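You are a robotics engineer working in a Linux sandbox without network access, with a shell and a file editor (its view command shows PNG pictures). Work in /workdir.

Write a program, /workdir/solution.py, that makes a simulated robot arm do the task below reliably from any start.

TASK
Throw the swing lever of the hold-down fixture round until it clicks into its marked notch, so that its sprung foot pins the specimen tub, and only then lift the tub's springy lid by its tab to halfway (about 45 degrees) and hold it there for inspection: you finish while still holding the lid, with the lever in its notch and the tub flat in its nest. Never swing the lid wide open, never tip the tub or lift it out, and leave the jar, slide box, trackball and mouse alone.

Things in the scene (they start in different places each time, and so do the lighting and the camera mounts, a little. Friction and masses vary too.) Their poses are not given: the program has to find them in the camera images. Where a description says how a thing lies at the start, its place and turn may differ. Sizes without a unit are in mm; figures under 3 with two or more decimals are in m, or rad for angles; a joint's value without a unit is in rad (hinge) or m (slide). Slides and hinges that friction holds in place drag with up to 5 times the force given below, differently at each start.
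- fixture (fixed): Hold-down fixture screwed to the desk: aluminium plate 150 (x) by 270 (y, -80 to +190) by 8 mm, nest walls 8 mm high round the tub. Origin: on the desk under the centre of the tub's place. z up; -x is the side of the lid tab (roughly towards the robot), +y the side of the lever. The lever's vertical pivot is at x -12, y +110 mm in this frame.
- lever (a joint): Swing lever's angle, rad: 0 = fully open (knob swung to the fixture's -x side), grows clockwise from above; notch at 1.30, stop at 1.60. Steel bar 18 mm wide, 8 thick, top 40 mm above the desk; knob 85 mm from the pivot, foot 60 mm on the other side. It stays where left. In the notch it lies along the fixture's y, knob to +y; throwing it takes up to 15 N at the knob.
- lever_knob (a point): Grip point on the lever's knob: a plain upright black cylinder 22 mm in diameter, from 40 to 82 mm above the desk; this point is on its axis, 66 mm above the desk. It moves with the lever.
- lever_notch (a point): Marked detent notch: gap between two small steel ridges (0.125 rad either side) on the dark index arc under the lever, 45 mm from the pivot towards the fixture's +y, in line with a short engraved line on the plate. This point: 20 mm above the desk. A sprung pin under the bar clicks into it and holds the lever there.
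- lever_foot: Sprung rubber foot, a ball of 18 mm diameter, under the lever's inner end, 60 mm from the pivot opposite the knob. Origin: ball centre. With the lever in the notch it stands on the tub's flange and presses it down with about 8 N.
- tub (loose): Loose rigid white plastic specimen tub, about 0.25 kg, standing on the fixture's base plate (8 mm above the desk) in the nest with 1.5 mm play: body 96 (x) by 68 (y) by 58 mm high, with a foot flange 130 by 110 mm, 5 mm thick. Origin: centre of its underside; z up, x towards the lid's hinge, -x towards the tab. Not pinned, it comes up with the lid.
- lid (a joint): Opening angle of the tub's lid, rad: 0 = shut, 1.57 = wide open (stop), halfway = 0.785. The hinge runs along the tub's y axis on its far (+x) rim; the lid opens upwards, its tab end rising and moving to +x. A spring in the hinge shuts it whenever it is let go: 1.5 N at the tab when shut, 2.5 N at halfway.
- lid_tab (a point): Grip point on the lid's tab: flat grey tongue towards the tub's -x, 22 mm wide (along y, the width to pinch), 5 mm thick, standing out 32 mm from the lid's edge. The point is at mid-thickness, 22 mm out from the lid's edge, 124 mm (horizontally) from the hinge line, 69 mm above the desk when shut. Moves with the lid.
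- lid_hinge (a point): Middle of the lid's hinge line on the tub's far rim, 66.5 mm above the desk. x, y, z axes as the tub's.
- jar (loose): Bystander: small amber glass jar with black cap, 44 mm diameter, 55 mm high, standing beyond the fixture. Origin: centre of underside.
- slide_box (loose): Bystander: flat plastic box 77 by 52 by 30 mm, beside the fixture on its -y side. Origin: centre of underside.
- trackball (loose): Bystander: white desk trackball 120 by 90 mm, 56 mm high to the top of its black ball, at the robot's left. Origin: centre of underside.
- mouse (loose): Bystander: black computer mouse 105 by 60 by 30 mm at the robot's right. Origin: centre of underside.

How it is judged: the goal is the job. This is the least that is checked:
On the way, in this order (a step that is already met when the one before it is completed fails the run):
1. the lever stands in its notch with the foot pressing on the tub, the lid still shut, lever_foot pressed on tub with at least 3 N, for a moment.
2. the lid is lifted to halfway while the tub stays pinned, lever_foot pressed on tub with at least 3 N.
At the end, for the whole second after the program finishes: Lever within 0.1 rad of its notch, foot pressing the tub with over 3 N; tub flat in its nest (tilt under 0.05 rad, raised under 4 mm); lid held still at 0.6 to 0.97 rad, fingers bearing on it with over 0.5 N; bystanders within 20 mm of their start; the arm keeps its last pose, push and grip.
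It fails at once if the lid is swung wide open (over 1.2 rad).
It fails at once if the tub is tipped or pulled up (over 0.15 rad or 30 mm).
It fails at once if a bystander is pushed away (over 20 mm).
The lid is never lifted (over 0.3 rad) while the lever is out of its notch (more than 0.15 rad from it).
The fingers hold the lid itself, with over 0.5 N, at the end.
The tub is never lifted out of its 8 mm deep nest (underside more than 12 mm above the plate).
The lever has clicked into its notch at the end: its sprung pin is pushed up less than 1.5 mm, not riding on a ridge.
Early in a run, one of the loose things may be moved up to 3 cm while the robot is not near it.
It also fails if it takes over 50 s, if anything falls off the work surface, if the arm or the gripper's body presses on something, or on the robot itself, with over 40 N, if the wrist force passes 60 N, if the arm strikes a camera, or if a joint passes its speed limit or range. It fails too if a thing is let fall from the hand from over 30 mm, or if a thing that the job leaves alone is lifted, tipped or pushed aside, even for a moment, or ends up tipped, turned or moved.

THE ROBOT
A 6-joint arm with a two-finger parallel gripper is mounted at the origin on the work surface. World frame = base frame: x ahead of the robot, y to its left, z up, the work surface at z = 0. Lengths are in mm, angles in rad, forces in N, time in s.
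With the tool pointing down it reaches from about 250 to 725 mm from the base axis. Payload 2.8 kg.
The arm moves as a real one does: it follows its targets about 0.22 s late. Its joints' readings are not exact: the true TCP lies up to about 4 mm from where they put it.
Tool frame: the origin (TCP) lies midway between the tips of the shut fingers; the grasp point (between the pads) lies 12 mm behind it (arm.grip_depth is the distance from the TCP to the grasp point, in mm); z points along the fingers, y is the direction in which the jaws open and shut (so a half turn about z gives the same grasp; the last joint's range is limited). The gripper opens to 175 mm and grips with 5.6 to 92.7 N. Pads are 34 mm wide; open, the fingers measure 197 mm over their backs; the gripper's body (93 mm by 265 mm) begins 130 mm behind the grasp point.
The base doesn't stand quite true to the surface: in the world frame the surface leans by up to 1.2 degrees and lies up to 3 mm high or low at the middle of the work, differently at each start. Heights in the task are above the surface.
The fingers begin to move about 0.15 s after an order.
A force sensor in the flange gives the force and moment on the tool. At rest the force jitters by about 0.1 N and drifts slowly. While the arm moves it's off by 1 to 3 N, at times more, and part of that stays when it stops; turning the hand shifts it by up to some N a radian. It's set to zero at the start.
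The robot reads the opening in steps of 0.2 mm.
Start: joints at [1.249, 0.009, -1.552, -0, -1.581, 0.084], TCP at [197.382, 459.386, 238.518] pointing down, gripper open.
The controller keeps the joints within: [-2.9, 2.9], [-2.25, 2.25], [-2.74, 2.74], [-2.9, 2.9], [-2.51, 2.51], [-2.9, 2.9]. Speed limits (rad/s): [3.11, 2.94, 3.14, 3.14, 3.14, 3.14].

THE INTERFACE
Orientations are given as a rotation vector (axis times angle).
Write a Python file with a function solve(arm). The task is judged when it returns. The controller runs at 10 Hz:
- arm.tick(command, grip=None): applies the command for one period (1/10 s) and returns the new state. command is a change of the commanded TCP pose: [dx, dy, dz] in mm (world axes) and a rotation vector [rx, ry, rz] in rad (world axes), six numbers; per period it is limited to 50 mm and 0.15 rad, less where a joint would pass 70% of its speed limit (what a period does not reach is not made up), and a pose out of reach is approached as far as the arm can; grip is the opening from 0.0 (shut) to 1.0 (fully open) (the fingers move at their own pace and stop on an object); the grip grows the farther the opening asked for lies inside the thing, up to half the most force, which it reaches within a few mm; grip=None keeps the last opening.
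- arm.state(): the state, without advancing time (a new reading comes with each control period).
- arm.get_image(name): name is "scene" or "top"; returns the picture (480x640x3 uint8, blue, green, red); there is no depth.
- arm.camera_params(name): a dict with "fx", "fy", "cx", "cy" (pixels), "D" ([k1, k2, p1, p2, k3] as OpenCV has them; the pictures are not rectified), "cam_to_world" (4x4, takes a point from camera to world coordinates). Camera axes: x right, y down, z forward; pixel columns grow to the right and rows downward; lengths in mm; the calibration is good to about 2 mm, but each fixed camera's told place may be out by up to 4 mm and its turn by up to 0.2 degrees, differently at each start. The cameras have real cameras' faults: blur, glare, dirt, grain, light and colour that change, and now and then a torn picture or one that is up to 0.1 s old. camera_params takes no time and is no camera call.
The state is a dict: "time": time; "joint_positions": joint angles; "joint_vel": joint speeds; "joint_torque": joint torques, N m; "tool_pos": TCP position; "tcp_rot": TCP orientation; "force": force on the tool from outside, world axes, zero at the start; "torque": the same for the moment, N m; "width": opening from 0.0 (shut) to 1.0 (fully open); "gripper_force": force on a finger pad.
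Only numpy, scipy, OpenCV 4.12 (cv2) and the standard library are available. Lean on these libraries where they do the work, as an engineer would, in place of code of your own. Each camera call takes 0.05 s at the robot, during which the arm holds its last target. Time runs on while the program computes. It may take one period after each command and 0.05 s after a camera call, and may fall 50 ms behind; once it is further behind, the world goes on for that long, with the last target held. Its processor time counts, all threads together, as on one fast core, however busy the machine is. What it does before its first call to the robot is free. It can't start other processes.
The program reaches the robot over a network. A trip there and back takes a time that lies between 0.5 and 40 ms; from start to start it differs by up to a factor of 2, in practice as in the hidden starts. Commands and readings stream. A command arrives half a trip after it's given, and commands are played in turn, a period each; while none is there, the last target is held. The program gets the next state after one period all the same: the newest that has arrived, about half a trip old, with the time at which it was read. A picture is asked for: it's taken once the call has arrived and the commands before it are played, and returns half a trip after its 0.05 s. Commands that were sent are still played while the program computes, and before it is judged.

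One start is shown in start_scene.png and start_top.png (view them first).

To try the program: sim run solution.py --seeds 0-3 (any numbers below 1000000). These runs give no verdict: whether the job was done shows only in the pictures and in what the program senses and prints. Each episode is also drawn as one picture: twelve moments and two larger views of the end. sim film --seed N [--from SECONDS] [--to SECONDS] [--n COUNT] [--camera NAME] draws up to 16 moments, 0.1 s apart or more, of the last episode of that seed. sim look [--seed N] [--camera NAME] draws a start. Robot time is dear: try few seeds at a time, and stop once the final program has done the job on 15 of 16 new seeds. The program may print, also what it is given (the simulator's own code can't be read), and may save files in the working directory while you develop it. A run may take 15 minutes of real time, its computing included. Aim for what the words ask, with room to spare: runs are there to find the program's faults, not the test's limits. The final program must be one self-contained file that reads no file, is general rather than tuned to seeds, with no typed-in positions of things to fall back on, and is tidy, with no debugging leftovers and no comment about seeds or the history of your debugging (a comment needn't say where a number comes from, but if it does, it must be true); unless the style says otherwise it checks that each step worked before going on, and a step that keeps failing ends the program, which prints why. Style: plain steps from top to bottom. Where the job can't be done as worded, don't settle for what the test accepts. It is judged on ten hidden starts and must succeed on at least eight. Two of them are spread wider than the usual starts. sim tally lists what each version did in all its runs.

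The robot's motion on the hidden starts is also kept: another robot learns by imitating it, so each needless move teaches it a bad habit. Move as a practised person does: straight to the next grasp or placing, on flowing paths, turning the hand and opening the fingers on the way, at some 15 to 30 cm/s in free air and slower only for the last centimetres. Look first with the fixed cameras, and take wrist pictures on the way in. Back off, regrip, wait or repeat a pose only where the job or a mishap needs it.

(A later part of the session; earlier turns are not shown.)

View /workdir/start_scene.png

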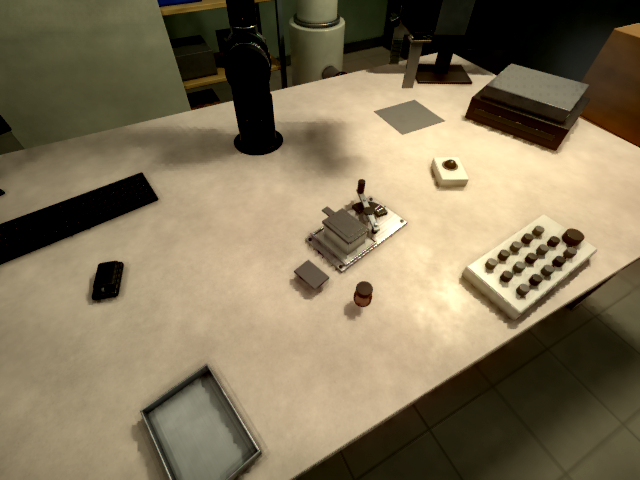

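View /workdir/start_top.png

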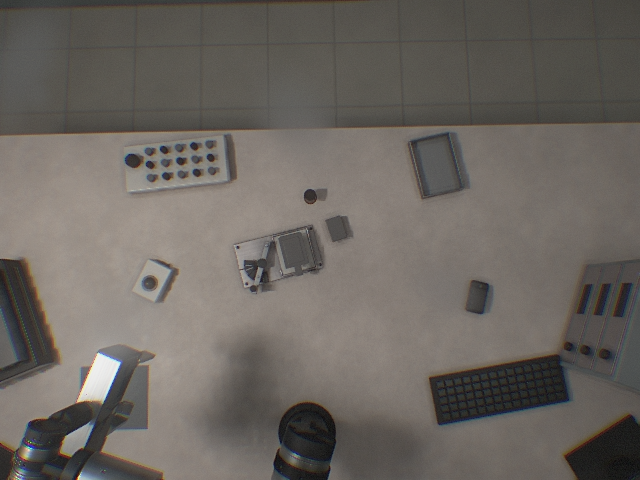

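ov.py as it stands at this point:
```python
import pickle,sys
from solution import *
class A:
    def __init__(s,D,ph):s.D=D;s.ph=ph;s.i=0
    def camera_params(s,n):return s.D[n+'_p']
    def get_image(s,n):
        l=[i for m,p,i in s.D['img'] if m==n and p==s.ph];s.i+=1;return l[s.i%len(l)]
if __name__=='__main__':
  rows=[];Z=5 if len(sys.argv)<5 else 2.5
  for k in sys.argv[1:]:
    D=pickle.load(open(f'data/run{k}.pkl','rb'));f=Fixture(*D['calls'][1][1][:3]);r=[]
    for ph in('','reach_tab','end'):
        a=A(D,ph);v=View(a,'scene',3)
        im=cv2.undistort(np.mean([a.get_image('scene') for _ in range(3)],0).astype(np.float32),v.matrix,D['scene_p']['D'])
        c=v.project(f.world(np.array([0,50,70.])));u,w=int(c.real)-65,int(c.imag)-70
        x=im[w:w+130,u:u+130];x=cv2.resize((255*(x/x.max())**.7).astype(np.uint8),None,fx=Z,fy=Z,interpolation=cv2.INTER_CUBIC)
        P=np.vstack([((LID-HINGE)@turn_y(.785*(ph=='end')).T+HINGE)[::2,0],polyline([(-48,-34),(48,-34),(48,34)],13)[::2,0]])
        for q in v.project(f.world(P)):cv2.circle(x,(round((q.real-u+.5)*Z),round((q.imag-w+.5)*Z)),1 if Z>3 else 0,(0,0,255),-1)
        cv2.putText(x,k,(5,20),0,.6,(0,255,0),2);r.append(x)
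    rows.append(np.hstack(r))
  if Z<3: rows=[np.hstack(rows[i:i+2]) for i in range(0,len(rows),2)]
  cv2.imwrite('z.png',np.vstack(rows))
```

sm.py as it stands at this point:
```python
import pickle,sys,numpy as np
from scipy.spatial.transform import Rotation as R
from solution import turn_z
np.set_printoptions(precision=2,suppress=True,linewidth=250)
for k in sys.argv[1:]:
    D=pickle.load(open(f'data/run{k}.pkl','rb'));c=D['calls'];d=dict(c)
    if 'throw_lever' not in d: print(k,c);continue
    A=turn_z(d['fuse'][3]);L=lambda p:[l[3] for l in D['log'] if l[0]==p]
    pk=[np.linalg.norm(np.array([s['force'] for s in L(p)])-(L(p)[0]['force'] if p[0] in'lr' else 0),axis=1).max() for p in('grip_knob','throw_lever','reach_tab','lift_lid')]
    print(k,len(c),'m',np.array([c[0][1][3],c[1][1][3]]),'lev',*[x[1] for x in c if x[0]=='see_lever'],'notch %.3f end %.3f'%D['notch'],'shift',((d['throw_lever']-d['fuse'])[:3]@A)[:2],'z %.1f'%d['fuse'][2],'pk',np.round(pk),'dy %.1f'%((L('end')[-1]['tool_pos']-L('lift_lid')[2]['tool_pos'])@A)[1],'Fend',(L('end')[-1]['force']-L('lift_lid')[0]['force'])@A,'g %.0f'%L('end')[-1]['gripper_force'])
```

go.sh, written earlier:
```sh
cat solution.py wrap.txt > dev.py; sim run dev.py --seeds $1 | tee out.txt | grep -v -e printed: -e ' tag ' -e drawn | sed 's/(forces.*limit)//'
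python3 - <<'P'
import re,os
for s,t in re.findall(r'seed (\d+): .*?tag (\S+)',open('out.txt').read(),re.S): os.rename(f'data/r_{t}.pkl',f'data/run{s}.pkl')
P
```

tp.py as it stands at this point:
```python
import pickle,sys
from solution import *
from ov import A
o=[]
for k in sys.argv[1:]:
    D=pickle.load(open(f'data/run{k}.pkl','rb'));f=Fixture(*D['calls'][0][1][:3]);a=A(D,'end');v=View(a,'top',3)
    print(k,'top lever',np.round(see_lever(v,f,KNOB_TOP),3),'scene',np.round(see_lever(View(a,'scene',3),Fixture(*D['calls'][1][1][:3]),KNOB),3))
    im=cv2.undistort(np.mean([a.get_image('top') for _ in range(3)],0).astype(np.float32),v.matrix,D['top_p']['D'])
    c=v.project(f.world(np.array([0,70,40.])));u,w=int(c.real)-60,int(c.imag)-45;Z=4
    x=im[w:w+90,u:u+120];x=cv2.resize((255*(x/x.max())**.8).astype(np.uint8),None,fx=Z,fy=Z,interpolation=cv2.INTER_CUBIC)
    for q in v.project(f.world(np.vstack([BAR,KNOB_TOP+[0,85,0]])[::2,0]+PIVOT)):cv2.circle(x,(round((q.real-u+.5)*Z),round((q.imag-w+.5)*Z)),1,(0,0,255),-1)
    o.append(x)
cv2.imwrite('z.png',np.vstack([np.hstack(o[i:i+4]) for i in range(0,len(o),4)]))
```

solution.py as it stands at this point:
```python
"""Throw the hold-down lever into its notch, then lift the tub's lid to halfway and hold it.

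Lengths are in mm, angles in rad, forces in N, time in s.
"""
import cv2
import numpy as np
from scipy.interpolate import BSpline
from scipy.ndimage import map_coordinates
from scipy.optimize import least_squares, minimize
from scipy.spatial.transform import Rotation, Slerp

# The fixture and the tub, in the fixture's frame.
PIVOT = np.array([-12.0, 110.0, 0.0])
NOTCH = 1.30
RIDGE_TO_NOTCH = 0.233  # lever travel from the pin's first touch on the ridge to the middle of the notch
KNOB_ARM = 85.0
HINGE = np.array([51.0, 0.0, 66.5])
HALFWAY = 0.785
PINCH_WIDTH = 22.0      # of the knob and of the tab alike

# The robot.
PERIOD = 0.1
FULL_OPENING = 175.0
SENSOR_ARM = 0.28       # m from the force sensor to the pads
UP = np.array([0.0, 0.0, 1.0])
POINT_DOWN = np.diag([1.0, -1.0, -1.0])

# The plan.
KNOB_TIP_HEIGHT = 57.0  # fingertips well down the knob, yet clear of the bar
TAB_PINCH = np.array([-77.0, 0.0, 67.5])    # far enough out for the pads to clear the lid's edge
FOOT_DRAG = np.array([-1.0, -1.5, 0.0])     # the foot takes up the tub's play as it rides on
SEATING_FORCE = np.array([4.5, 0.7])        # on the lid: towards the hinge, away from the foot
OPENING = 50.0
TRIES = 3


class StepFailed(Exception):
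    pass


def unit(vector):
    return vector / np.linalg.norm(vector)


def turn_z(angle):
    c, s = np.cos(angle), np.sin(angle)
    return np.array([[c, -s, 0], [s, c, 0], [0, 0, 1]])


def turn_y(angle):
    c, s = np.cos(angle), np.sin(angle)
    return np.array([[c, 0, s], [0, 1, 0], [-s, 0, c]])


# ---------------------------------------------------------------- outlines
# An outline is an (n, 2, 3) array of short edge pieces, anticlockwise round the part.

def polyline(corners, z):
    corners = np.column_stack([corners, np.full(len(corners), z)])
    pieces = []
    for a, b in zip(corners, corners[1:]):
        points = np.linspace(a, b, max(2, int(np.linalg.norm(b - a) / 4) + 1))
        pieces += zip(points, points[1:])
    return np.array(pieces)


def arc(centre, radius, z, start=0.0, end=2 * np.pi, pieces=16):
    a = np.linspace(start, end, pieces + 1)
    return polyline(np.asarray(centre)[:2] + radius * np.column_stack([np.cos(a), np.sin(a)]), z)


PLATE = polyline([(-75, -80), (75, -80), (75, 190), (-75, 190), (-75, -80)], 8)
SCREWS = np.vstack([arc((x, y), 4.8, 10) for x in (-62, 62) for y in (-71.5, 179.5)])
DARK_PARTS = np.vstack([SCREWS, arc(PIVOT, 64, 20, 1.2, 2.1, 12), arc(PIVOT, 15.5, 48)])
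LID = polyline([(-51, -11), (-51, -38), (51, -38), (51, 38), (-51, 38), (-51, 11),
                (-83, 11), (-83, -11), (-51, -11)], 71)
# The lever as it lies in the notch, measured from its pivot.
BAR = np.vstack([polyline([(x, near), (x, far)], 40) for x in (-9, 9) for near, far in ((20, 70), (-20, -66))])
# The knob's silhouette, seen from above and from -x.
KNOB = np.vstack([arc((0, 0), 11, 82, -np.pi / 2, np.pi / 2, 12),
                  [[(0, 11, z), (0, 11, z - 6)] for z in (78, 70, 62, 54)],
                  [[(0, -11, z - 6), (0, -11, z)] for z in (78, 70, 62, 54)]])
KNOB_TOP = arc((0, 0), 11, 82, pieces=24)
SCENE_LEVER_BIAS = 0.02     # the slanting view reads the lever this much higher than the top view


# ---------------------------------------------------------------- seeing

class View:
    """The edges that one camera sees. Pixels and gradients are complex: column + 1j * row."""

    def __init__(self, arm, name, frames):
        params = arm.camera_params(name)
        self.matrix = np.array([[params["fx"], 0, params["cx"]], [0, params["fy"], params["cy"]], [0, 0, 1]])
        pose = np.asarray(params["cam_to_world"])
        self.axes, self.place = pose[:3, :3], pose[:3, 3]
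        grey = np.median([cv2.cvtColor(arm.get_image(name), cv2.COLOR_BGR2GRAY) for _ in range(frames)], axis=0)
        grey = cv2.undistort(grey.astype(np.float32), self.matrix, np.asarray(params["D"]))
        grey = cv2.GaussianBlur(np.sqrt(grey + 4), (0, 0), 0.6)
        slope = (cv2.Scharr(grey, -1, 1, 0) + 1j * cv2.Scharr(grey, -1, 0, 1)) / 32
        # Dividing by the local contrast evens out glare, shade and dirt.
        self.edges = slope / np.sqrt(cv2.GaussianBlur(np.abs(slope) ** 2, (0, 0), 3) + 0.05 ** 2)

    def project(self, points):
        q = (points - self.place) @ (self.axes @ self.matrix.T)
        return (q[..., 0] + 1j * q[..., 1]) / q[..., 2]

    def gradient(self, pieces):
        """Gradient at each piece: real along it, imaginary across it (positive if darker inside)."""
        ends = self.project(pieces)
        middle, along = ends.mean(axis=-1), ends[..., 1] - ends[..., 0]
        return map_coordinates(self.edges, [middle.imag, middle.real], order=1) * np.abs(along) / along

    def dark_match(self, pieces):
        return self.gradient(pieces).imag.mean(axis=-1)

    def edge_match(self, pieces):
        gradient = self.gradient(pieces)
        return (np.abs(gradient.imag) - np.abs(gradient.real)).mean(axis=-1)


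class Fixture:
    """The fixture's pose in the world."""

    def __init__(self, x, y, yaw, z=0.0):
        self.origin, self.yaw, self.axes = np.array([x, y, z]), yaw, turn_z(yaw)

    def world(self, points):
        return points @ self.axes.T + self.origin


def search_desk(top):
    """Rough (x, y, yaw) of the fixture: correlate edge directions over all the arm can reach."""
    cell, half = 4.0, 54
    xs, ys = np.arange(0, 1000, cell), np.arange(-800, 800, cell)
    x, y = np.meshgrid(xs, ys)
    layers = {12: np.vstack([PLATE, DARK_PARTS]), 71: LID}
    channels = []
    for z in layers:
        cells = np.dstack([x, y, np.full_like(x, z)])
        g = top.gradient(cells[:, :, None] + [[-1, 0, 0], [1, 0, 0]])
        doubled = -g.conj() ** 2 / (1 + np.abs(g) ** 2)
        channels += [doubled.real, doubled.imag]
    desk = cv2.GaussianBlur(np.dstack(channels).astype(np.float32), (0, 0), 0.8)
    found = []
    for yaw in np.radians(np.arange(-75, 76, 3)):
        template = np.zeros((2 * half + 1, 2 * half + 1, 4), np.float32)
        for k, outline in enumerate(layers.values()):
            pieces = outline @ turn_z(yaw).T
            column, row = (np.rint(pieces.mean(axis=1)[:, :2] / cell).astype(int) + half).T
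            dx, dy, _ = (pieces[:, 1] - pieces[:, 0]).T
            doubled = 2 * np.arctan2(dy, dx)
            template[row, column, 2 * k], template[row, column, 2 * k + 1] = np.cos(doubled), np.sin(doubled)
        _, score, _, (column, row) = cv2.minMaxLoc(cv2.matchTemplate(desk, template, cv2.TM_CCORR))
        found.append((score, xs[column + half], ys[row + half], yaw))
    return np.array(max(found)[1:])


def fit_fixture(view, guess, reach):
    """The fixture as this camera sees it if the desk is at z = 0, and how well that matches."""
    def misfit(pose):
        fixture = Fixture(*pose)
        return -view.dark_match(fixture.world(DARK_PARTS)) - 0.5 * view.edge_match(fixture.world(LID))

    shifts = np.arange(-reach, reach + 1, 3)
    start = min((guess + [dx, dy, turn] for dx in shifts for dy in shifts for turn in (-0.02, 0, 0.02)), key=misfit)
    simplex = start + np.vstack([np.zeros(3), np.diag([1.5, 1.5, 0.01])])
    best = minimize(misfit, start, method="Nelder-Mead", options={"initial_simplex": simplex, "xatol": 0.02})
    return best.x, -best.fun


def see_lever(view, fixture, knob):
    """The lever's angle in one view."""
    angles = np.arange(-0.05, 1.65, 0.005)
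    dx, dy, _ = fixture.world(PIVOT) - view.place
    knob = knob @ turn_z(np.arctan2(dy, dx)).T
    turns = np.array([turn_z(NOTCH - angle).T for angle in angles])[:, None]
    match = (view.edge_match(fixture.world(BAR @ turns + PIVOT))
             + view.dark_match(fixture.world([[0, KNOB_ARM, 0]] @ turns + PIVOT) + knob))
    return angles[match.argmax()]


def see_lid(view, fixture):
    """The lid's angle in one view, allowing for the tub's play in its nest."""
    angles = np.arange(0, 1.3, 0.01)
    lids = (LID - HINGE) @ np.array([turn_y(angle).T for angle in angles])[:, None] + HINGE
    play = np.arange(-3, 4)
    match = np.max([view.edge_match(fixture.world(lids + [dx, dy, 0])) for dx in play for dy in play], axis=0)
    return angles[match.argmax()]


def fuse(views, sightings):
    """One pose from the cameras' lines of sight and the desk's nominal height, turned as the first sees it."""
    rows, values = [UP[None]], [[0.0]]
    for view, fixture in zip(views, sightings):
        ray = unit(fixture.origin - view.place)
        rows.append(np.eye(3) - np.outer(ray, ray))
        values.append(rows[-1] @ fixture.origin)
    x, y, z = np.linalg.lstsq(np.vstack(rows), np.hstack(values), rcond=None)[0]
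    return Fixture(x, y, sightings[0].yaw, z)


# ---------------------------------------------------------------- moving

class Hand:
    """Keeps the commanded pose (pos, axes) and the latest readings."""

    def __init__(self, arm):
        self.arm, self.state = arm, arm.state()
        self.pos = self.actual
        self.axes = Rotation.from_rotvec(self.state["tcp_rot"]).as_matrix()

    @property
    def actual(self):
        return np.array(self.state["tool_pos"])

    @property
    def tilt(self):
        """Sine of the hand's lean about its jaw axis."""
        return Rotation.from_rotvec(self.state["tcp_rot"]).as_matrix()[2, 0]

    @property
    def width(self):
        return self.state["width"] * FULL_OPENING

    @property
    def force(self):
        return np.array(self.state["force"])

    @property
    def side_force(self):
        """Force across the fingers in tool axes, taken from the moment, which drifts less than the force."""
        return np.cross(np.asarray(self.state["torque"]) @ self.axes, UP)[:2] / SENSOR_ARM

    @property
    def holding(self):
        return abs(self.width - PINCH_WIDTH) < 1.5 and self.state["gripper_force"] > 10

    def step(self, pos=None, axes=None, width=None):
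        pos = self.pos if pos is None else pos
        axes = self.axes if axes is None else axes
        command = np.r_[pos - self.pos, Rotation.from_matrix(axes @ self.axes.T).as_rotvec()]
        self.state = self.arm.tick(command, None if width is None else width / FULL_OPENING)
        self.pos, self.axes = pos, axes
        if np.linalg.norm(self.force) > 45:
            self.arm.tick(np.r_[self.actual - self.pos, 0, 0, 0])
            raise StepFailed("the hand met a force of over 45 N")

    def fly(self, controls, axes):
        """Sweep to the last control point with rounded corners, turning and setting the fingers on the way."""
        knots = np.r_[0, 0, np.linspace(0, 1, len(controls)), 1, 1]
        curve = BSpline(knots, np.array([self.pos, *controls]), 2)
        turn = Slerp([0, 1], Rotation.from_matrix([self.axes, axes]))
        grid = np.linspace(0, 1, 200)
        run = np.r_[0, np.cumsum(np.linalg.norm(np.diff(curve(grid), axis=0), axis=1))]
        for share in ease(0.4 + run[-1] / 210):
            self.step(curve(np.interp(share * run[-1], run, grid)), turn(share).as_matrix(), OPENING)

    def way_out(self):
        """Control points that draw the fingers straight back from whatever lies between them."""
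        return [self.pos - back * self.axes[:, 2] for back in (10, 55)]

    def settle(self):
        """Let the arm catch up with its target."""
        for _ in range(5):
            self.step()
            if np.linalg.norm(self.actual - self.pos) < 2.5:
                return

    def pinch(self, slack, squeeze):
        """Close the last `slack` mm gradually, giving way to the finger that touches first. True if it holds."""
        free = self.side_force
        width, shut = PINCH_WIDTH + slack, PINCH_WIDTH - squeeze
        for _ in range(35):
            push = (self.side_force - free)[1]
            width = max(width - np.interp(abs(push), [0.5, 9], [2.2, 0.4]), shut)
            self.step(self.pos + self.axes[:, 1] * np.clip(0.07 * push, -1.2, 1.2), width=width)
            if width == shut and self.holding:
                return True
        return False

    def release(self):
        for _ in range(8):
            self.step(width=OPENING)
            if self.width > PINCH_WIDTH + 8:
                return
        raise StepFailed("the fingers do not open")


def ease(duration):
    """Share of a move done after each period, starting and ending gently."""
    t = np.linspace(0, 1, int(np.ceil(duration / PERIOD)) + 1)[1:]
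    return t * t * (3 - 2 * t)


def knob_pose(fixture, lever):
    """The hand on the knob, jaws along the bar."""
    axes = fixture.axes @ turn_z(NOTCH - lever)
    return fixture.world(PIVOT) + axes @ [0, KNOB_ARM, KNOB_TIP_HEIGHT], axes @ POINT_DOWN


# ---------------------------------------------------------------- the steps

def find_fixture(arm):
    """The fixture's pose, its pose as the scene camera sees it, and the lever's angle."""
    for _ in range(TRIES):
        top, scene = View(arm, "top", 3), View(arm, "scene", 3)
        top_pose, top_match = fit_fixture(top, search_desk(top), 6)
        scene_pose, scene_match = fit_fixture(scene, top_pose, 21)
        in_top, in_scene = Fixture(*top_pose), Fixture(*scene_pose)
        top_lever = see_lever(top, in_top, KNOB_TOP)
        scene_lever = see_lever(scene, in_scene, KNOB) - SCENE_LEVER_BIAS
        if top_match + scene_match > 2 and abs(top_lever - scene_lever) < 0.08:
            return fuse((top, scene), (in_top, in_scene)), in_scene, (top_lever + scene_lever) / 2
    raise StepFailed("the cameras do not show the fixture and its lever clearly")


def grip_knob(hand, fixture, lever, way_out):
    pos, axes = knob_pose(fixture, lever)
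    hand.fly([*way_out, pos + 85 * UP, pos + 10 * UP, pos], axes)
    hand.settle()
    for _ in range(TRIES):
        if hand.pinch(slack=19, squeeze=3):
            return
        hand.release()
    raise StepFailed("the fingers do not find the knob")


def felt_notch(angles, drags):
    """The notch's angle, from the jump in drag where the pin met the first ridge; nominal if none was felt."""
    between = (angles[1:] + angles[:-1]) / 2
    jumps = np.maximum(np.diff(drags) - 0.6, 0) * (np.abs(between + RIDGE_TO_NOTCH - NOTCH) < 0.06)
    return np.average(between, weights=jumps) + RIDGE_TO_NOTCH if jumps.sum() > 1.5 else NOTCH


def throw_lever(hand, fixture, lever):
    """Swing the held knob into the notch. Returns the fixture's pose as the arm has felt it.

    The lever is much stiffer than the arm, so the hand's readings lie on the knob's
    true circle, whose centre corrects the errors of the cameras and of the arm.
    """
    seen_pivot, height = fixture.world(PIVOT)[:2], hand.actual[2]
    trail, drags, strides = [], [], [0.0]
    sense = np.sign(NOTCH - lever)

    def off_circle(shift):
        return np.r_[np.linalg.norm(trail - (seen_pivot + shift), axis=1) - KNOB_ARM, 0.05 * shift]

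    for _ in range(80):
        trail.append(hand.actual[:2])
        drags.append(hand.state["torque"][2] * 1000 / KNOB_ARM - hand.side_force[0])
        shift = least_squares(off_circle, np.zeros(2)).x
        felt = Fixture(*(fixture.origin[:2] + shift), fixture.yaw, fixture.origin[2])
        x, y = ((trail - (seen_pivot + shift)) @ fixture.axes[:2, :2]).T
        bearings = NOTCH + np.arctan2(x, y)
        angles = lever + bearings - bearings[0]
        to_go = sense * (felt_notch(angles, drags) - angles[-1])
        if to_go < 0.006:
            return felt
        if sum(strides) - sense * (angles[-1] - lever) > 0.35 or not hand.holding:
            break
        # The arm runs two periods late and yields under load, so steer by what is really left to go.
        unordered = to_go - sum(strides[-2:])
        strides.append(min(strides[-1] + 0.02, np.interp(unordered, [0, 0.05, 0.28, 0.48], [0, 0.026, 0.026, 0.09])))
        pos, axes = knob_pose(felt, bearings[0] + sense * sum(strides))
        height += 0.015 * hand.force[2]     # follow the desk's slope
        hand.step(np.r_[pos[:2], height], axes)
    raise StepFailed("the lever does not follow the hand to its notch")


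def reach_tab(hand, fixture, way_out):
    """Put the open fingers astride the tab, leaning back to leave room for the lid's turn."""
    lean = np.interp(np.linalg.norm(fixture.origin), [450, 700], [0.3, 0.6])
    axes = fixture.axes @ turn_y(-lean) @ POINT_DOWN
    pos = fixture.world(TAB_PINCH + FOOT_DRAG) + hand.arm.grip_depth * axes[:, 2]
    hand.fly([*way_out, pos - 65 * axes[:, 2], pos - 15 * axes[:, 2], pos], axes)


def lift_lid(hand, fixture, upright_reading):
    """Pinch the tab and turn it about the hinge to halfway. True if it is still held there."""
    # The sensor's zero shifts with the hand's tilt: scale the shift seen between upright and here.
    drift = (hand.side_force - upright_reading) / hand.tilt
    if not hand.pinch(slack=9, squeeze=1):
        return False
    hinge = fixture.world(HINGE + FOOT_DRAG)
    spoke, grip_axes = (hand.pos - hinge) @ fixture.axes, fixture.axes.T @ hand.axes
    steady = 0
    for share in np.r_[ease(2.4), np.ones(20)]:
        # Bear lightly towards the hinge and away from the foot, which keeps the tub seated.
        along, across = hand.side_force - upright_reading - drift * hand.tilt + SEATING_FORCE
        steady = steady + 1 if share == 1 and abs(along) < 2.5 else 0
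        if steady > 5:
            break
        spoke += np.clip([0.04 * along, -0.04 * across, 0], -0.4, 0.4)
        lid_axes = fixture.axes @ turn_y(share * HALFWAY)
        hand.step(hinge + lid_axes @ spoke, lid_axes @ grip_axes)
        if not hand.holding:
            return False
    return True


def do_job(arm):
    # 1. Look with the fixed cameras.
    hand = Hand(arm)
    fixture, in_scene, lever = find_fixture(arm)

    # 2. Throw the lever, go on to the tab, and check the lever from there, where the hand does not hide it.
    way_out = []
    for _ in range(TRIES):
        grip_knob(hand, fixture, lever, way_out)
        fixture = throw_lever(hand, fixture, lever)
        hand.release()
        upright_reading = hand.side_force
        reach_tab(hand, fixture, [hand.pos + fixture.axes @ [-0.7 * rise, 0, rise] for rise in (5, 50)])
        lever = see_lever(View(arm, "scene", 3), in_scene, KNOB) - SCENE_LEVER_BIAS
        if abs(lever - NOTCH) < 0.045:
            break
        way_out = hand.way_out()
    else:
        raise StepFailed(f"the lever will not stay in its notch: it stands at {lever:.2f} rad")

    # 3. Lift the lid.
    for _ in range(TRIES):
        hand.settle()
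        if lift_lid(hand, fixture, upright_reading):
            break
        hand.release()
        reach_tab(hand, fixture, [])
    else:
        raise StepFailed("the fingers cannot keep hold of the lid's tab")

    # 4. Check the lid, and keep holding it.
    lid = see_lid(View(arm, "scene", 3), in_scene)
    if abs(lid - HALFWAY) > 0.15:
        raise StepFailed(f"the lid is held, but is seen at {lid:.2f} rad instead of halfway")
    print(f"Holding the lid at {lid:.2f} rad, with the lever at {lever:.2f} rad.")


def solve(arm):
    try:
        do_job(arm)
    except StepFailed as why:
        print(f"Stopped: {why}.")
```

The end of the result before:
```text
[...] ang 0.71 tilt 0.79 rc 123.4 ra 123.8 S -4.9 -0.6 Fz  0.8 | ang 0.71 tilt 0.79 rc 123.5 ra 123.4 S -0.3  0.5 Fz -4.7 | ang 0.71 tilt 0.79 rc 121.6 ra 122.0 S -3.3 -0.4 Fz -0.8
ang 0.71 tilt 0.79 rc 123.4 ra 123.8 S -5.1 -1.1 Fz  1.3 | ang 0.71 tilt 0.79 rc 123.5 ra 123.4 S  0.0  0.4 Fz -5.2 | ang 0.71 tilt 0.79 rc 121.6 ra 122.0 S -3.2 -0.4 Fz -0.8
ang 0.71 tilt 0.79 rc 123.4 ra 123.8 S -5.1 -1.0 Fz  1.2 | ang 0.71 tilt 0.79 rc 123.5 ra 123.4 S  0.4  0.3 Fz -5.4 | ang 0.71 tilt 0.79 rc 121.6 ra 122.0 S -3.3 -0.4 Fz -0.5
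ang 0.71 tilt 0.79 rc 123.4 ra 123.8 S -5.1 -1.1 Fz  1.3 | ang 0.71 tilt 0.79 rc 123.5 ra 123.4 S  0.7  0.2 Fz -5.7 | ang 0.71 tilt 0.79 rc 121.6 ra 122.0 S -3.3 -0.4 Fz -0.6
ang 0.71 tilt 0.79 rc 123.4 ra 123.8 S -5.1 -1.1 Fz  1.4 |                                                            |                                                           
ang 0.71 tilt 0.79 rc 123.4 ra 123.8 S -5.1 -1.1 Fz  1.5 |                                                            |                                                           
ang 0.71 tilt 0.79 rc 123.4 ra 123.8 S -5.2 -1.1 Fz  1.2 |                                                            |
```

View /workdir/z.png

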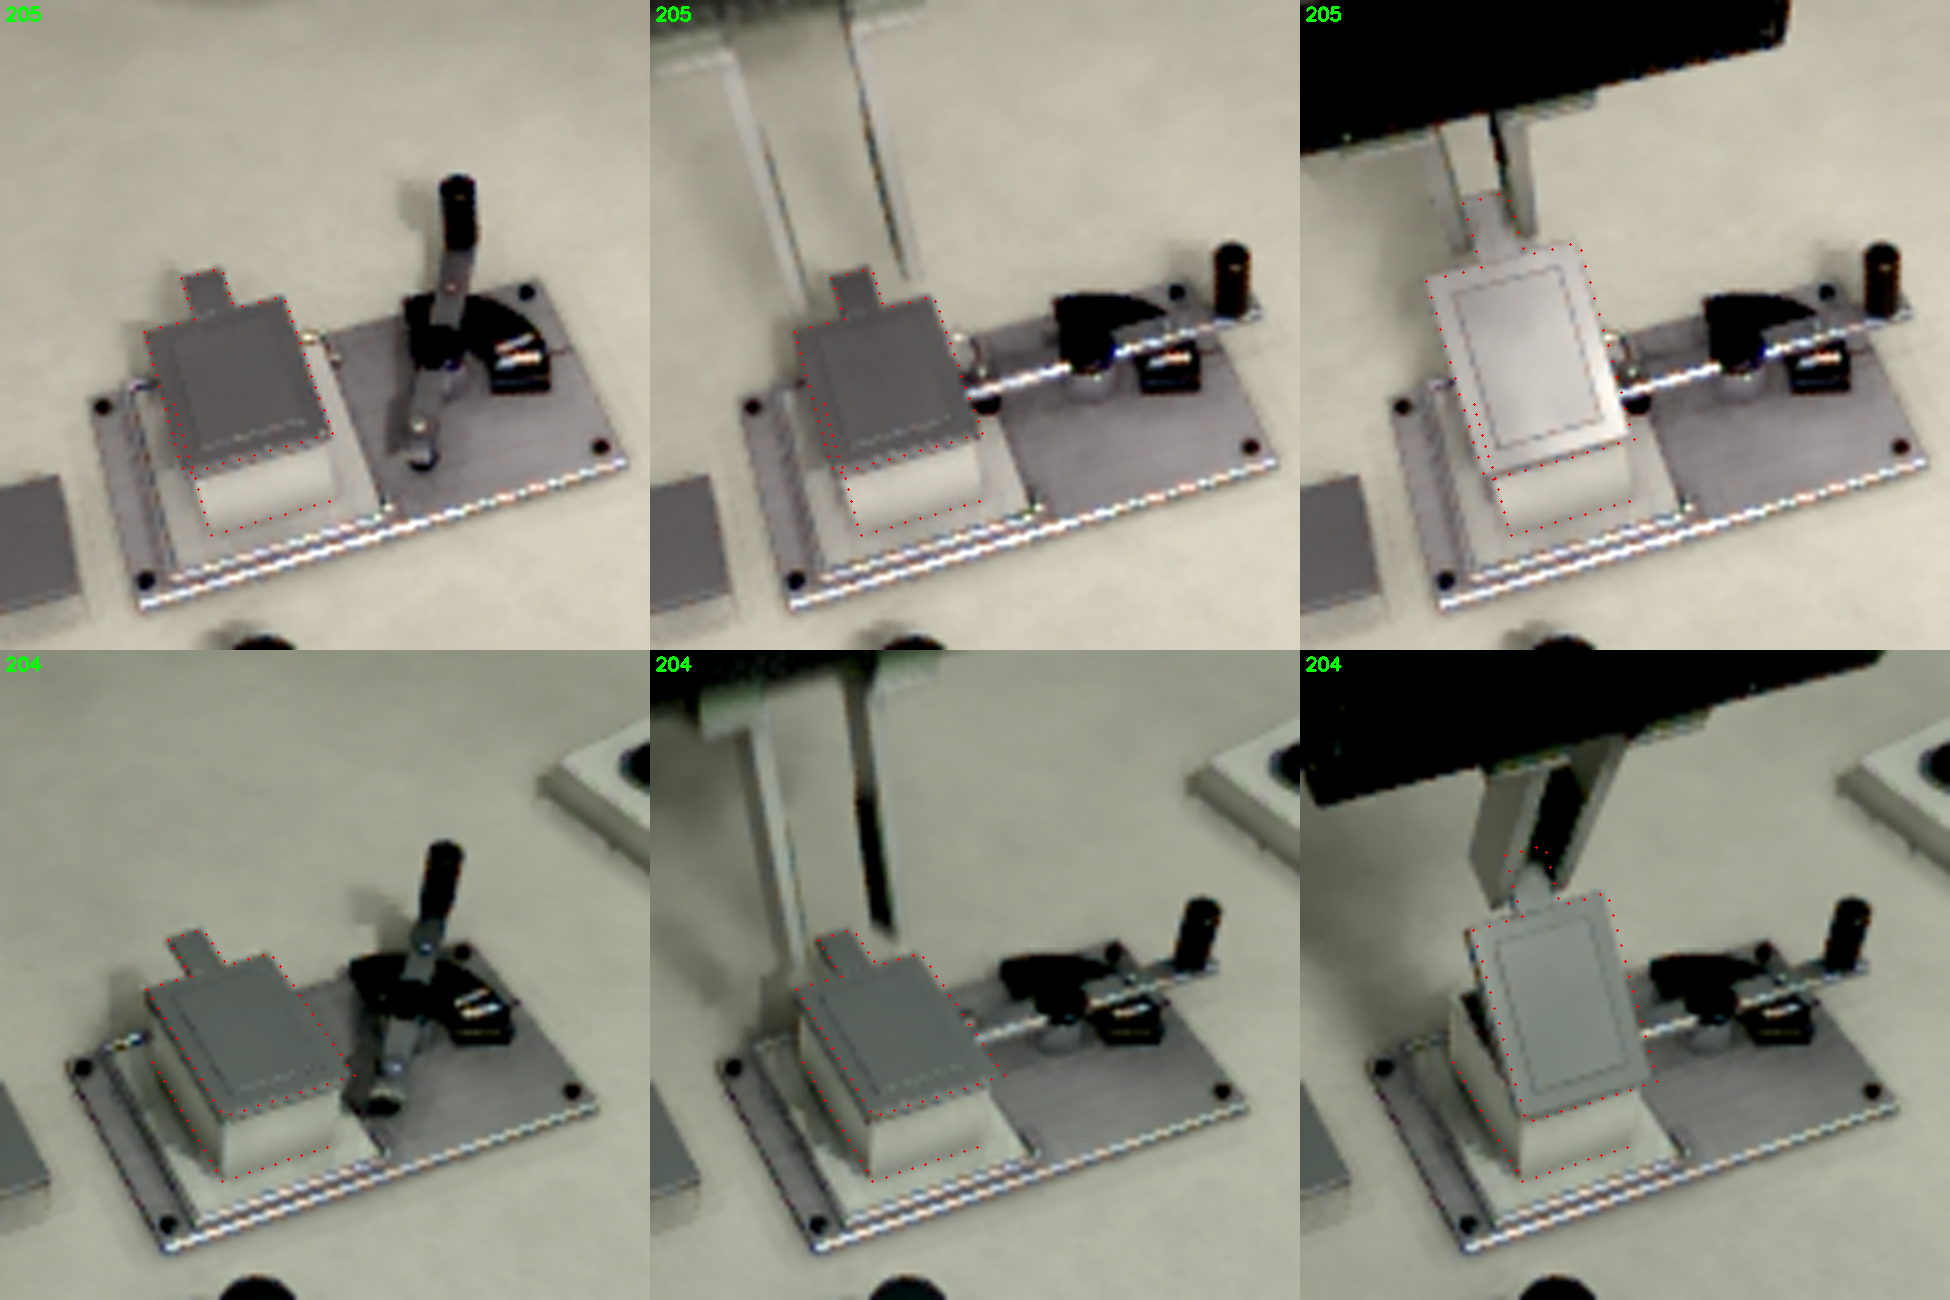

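```bash
cd /workdir; python3 - <<'E'
s=open('solution.py').read()
def rep(a,b):
    global s
    assert s.count(a)==1,a
    s=s.replace(a,b)
def block(a,b,new):
    global s
    i=s.index(a);j=s.index(b,i);old=s[i:j];s=s[:i]+new+s[j:];return old
old=block("def see_lid","def fuse","")
open('lidcam.py','w').write("from solution import *\n"+old)
rep('''to halfway. True if it is still held there."""''','''to halfway. Returns the angle reached, or None if not held."""''')
rep('''squeeze=1):
        return False''','''squeeze=1):
        return None''')
rep('''    steady = 0
''','''
    def elevation():
        x, _, z = (hand.actual - hinge) @ fixture.axes
        return np.arctan2(z, -x)

    shut, steady = elevation(), 0
''')
rep('''        if not hand.holding:
            return False
    return True
''','''        if not hand.holding:
            return None
    return elevation() - shut
''')
rep('''        if lift_lid(hand, fixture, upright_reading):
''','''        lid = lift_lid(hand, fixture, upright_reading)
        if lid is not None:
''')
block("    lid = see_lid(","    print(f\"Holding",'''    if abs(lid - HALFWAY) > 0.1:
        raise StepFailed(f"the lid is held, but at {lid:.2f} rad instead of halfway")
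''')
open('solution.py','w').write(s)
E
sed -i "s/'see_lid',//g" wrap.txt
sed -i "s/^from ov import A/from ov import A\nfrom lidcam import see_lid/; s/print(k,'top lever'/print(k,'lidcam',see_lid(View(a,'scene',3),Fixture(*D['calls'][1][1][:3])).round(2),'top lever'/" tp.py
md5sum solution.py; bash go.sh 300-301; S=$(seq 300 301); python3 sm.py $S
```

```text
b66645f73ec60c1b6f52129f8c460c14  solution.py
seed 300: ran (17.44 s, 0.59 s of it while the program computed)
  peaks : {'wrist_N': 20.11, 'joint_speed': 0.29}
    Holding the lid at 0.77 rad, with the lever at 1.30 rad.
seed 301: ran (18.13 s, 0.62 s of it while the program computed)
  peaks : {'wrist_N': 19.37, 'joint_speed': 0.32}
    Holding the lid at 0.78 rad, with the lever at 1.29 rad.
2 run
300 7 m [2.   1.76] lev [0.24] [0.24] [1.32] notch 1.299 end 1.296 shift [-0.98  4.16] z -1.0 pk [20. 15.  3.  9.] dy -0.8 Fend [-5.05  0.5   1.66] g 28
301 7 m [1.86 1.63] lev [0.05] [0.07] [1.31] notch 1.292 end 1.286 shift [0.23 6.16] z -0.7 pk [18. 15.  3.  9.] dy -0.6 Fend [-7.43 -0.88  3.68] g 28
```

```bash
cd /workdir; md5sum solution.py; bash go.sh 302-307; S=$(seq 300 307); python3 sm.py $S; python3 tp.py $S; python3 ov.py $S
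```

View /workdir/z.png

```text
b66645f73ec60c1b6f52129f8c460c14  solution.py
seed 302: ran (16.63 s, 0.62 s of it while the program computed)
  peaks : {'wrist_N': 25.62, 'joint_speed': 0.28}
    Holding the lid at 0.78 rad, with the lever at 1.27 rad.
seed 303: ran (18.35 s, 0.57 s of it while the program computed)
  peaks : {'wrist_N': 23.54, 'joint_speed': 0.29}
    Holding the lid at 0.78 rad, with the lever at 1.30 rad.
seed 304: ran (16.27 s, 0.57 s of it while the program computed)
  peaks : {'wrist_N': 16.65, 'joint_speed': 0.3}
    Holding the lid at 0.77 rad, with the lever at 1.30 rad.
seed 305: ran (17.24 s, 0.6 s of it while the program computed)
  peaks : {'wrist_N': 13.78, 'joint_speed': 0.31}
    Holding the lid at 0.78 rad, with the lever at 1.28 rad.
seed 306: ran (17.4 s, 0.62 s of it while the program computed)
  peaks : {'wrist_N': 23.22, 'joint_speed': 0.32}
    Holding the lid at 0.77 rad, with the lever at 1.30 rad.
seed 307: ran (16.71 s, 0.48 s of it while the program computed)
  peaks : {'wrist_N': 25.58, 'joint_speed': 0.32}
    Holding the lid at 0.78 rad, with the lever at 1.30 rad.
6 run
300 7 m [2.   1.76] lev [0.24] [0.24] [1.32] notch 1.299 end 1.296 shift [-0.98  4.16] z -1.0 pk [20. 15.  3.  9.] dy -0.8 Fend [-5.05  0.5   1.66] g 28
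301 7 m [1.86 1.63] lev [0.05] [0.07] [1.31] notch 1.292 end 1.286 shift [0.23 6.16] z -0.7 pk [18. 15.  3.  9.] dy -0.6 Fend [-7.43 -0.88  3.68] g 28
302 7 m [1.75 1.2 ] lev [0.35] [0.36] [1.29] notch 1.274 end 1.272 shift [-5.14  5.34] z -0.1 pk [27. 18.  3.  7.] dy 0.1 Fend [-2.25 -0.8  -4.34] g 29
303 7 m [2.08 1.52] lev [0.12] [0.13] [1.32] notch 1.283 end 1.278 shift [-2.67  6.94] z -0.2 pk [20. 23.  3.  8.] dy -0.2 Fend [-6.87  0.99  3.49] g 28
304 7 m [2.05 1.25] lev [0.18] [0.18] [1.32] notch 1.280 end 1.276 shift [0.48 2.96] z -0.0 pk [15. 17.  3. 10.] dy -1.0 Fend [-7.13 -1.2   3.39] g 28
305 7 m [2.04 1.48] lev [0.08] [0.1] [1.3] notch 1.289 end 1.283 shift [-0.35 -1.74] z 0.9 pk [ 2. 14.  2.  7.] dy -1.7 Fend [-6.5   0.65  1.2 ] g 28
306 7 m [2.   1.66] lev [0.04] [0.06] [1.32] notch 1.298 end 1.293 shift [0.58 4.  ] z -0.5 pk [13. 23.  2.  7.] dy -1.5 Fend [-3.14 -0.89 -0.86] g 28
307 7 m [1.99 1.67] lev [0.13] [0.16] [1.32] notch 1.295 end 1.291 shift [-0.05 -0.12] z 0.4 pk [ 5. 26.  4.  8.] dy -0.9 Fend [-5.82 -0.09 -2.13] g 28
300 lidcam 0.73 top lever 1.3 scene 1.32
301 lidcam 0.78 top lever 1.29 scene 1.31
302 lidcam 0.77 top lever 1.28 scene 1.29
303 lidcam 0.8 top lever 1.285 scene 1.32
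304 lidcam 0.69 top lever 1.285 scene 1.32
305 lidcam 0.73 top lever 1.3 scene 1.31
306 lidcam 0.76 top lever 1.29 scene 1.31
307 lidcam 0.74 top lever 1.305 scene 1.33
```

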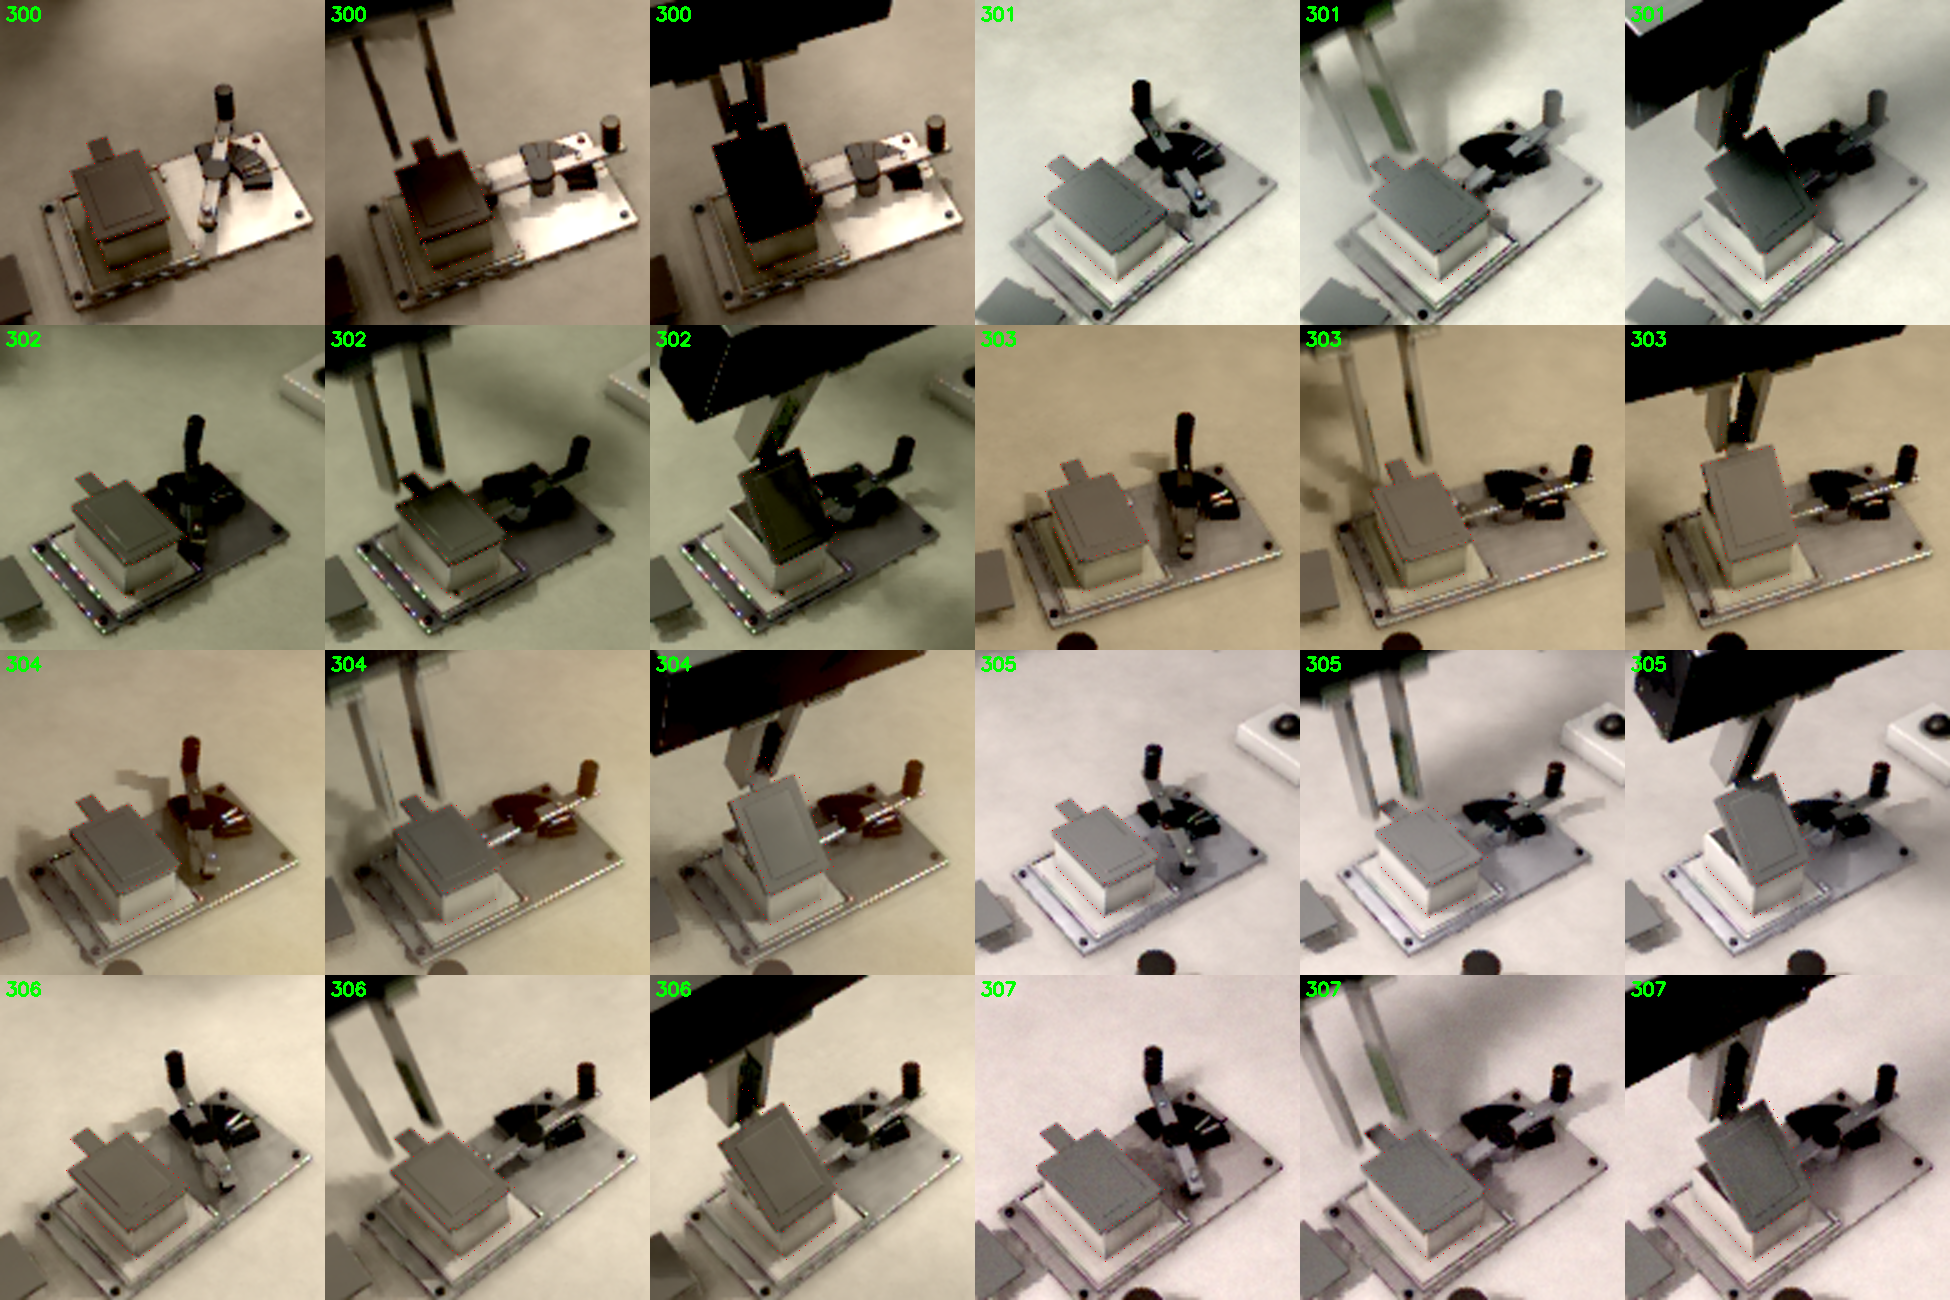

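```bash
cd /workdir; sim run solution.py --seeds 308-315 | tee out2.txt | sed 's/(forces.*limit)//' | grep -v -e printed: -e drawn; sim tally
python3 - <<'E'
import re,cv2,numpy as np
o=[]
for p in re.findall(r'picture: (\S+)',open('out2.txt').read()):
    im=cv2.imread(p)[675:,600:];o.append(cv2.resize(im[90:310,200:440],None,fx=2,fy=2,interpolation=cv2.INTER_CUBIC))
cv2.imwrite('z.png',np.vstack([np.hstack(o[:4]),np.hstack(o[4:])]))
E
```

View /workdir/z.png

```text
seed 308: ran (15.43 s, 0.61 s of it while the program computed)
  peaks : {'wrist_N': 23.7, 'joint_speed': 0.28}
    Holding the lid at 0.78 rad, with the lever at 1.31 rad.
seed 309: ran (16.65 s, 0.65 s of it while the program computed)
  peaks : {'wrist_N': 27.69, 'joint_speed': 0.3}
    Holding the lid at 0.78 rad, with the lever at 1.27 rad.
seed 310: ran (16.55 s, 0.61 s of it while the program computed)
  peaks : {'wrist_N': 23.14, 'joint_speed': 0.28}
    Holding the lid at 0.78 rad, with the lever at 1.30 rad.
seed 311: ran (15.36 s, 0.58 s of it while the program computed)
  peaks : {'wrist_N': 21.69, 'joint_speed': 0.3}
    Holding the lid at 0.78 rad, with the lever at 1.30 rad.
seed 312: ran (15.01 s, 0.64 s of it while the program computed)
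  peaks : {'wrist_N': 23.21, 'joint_speed': 0.26}
    Holding the lid at 0.78 rad, with the lever at 1.31 rad.
seed 313: ran (16.55 s, 0.62 s of it while the program computed)
  peaks : {'wrist_N': 22.43, 'joint_speed': 0.3}
    Holding the lid at 0.78 rad, with the lever at 1.28 rad.
seed 314: ran (15.56 s, 0.57 s of it while the program computed)
  peaks : {'wrist_N': 24.46, 'joint_speed': 0.27}
    Holding the lid at 0.77 rad, with the lever at 1.29 rad.
seed 315: ran (15.04 s, 0.63 s of it while the program computed)
  peaks : {'wrist_N': 14.88, 'joint_speed': 0.29}
    Holding the lid at 0.78 rad, with the lever at 1.30 rad.
8 run
versions 1-3: 10 runs
version 4, dev.py: 6 runs, on seeds 2-7; peak wrist force 24 N, highest fall 0 mm, largest shift of a thing to be left alone 0 mm
version 5, dev.py: 2 runs, on seeds 2-3; peak wrist force 24 N, highest fall 0 mm, largest shift of a thing to be left alone 0 mm
version 6, dev.py: 3 runs, on seeds 2-4; peak wrist force 23 N, highest fall 0 mm, largest shift of a thing to be left alone 0 mm
version 7, dev.py: 4 runs, on seeds 4-7; peak wrist force 20 N, highest fall 0 mm, largest shift of a thing to be left alone 0 mm
version 8, e2.py: 1 runs, on seeds 4; peak wrist force 21 N, highest fall 0 mm, largest shift of a thing to be left alone 0 mm
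version 9, e3.py: 6 runs, on seeds 0-5; peak wrist force 35 N, highest fall 0 mm, largest shift of a thing to be left alone 0 mm
version 10, dev.py: 1 runs, on seeds 1; peak wrist force 17 N, highest fall 0 mm, largest shift of a thing to be left alone 0 mm
version 11, dev.py: 4 runs, on seeds 100-103; peak wrist force 25 N, highest fall 0 mm, largest shift of a thing to be left alone 0 mm
version 12, e4.py: 1 runs, on seeds 4; peak wrist force 20 N, highest fall 0 mm, largest shift of a thing to be left alone 0 mm
version 13, dev.py: 6 runs, on seeds 200-205; peak wrist force 23 N, highest fall 0 mm, largest shift of a thing to be left alone 0 mm
version 14, dev.py: 8 runs, on seeds 300-307; peak wrist force 26 N, highest fall 0 mm, largest shift of a thing to be left alone 0 mm
version 15, solution.py as it stands: 8 runs, on seeds 308-315; peak wrist force 28 N, highest fall 0 mm, largest shift of a thing to be left alone 0 mm
```

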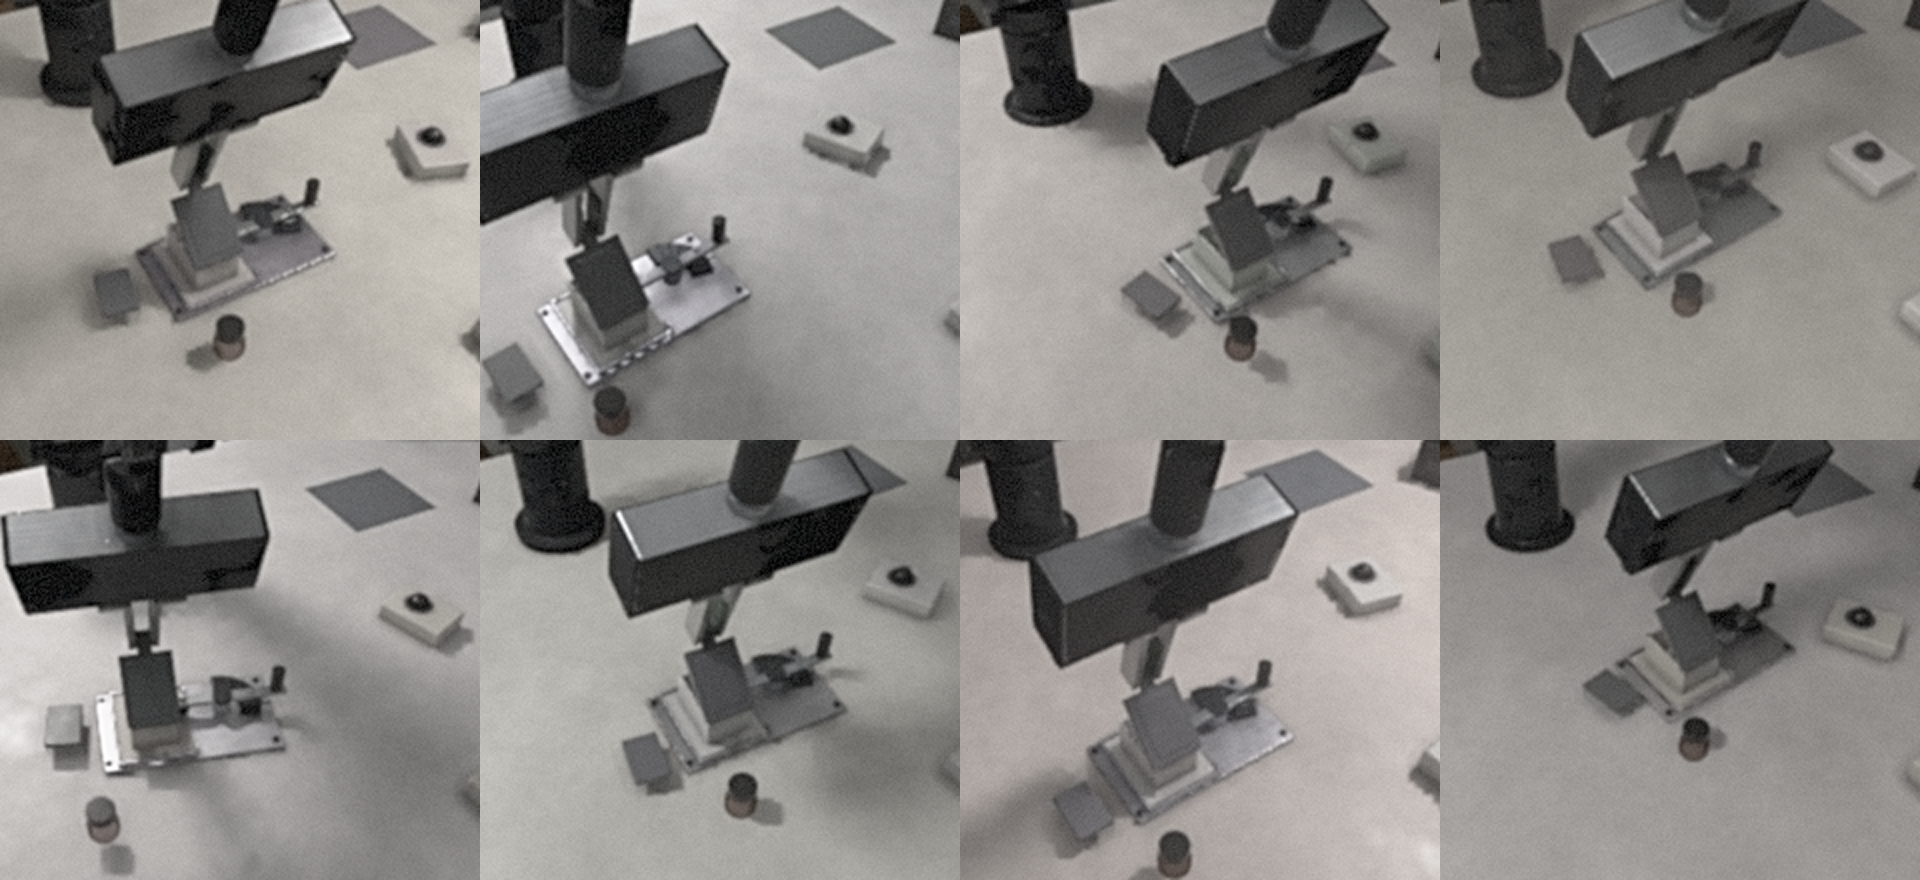

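```bash
cd /workdir; mkdir -p dev; for f in *.py *.txt *.sh m_*.png z.png data; do [ $f != solution.py ] && mv $f dev/; done; rm -rf __pycache__; md5sum solution.py; ls; grep -n -i -E 'seed|pickle|open\(|print' solution.py; sed -n 1,45p solution.py
```

```text
b66645f73ec60c1b6f52129f8c460c14  solution.py
dev
pics
solution.py
start_scene.png
start_top.png
432:    print(f"Holding the lid at {lid:.2f} rad, with the lever at {lever:.2f} rad.")
439:        print(f"Stopped: {why}.")
"""Throw the hold-down lever into its notch, then lift the tub's lid to halfway and hold it.

Lengths are in mm, angles in rad, forces in N, time in s.
"""
import cv2
import numpy as np
from scipy.interpolate import BSpline
from scipy.ndimage import map_coordinates
from scipy.optimize import least_squares, minimize
from scipy.spatial.transform import Rotation, Slerp

# The fixture and the tub, in the fixture's frame.
PIVOT = np.array([-12.0, 110.0, 0.0])
NOTCH = 1.30
RIDGE_TO_NOTCH = 0.233  # lever travel from the pin's first touch on the ridge to the middle of the notch
KNOB_ARM = 85.0
HINGE = np.array([51.0, 0.0, 66.5])
HALFWAY = 0.785
PINCH_WIDTH = 22.0      # of the knob and of the tab alike

# The robot.
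PERIOD = 0.1
FULL_OPENING = 175.0
SENSOR_ARM = 0.28       # m from the force sensor to the pads
UP = np.array([0.0, 0.0, 1.0])
POINT_DOWN = np.diag([1.0, -1.0, -1.0])

# The plan.
KNOB_TIP_HEIGHT = 57.0  # fingertips well down the knob, yet clear of the bar
TAB_PINCH = np.array([-77.0, 0.0, 67.5])    # far enough out for the pads to clear the lid's edge
FOOT_DRAG = np.array([-1.0, -1.5, 0.0])     # the foot takes up the tub's play as it rides on
SEATING_FORCE = np.array([4.5, 0.7])        # on the lid: towards the hinge, away from the foot
OPENING = 50.0
TRIES = 3


class StepFailed(Exception):
    pass


def unit(vector):
    return vector / np.linalg.norm(vector)


def turn_z(angle):
```

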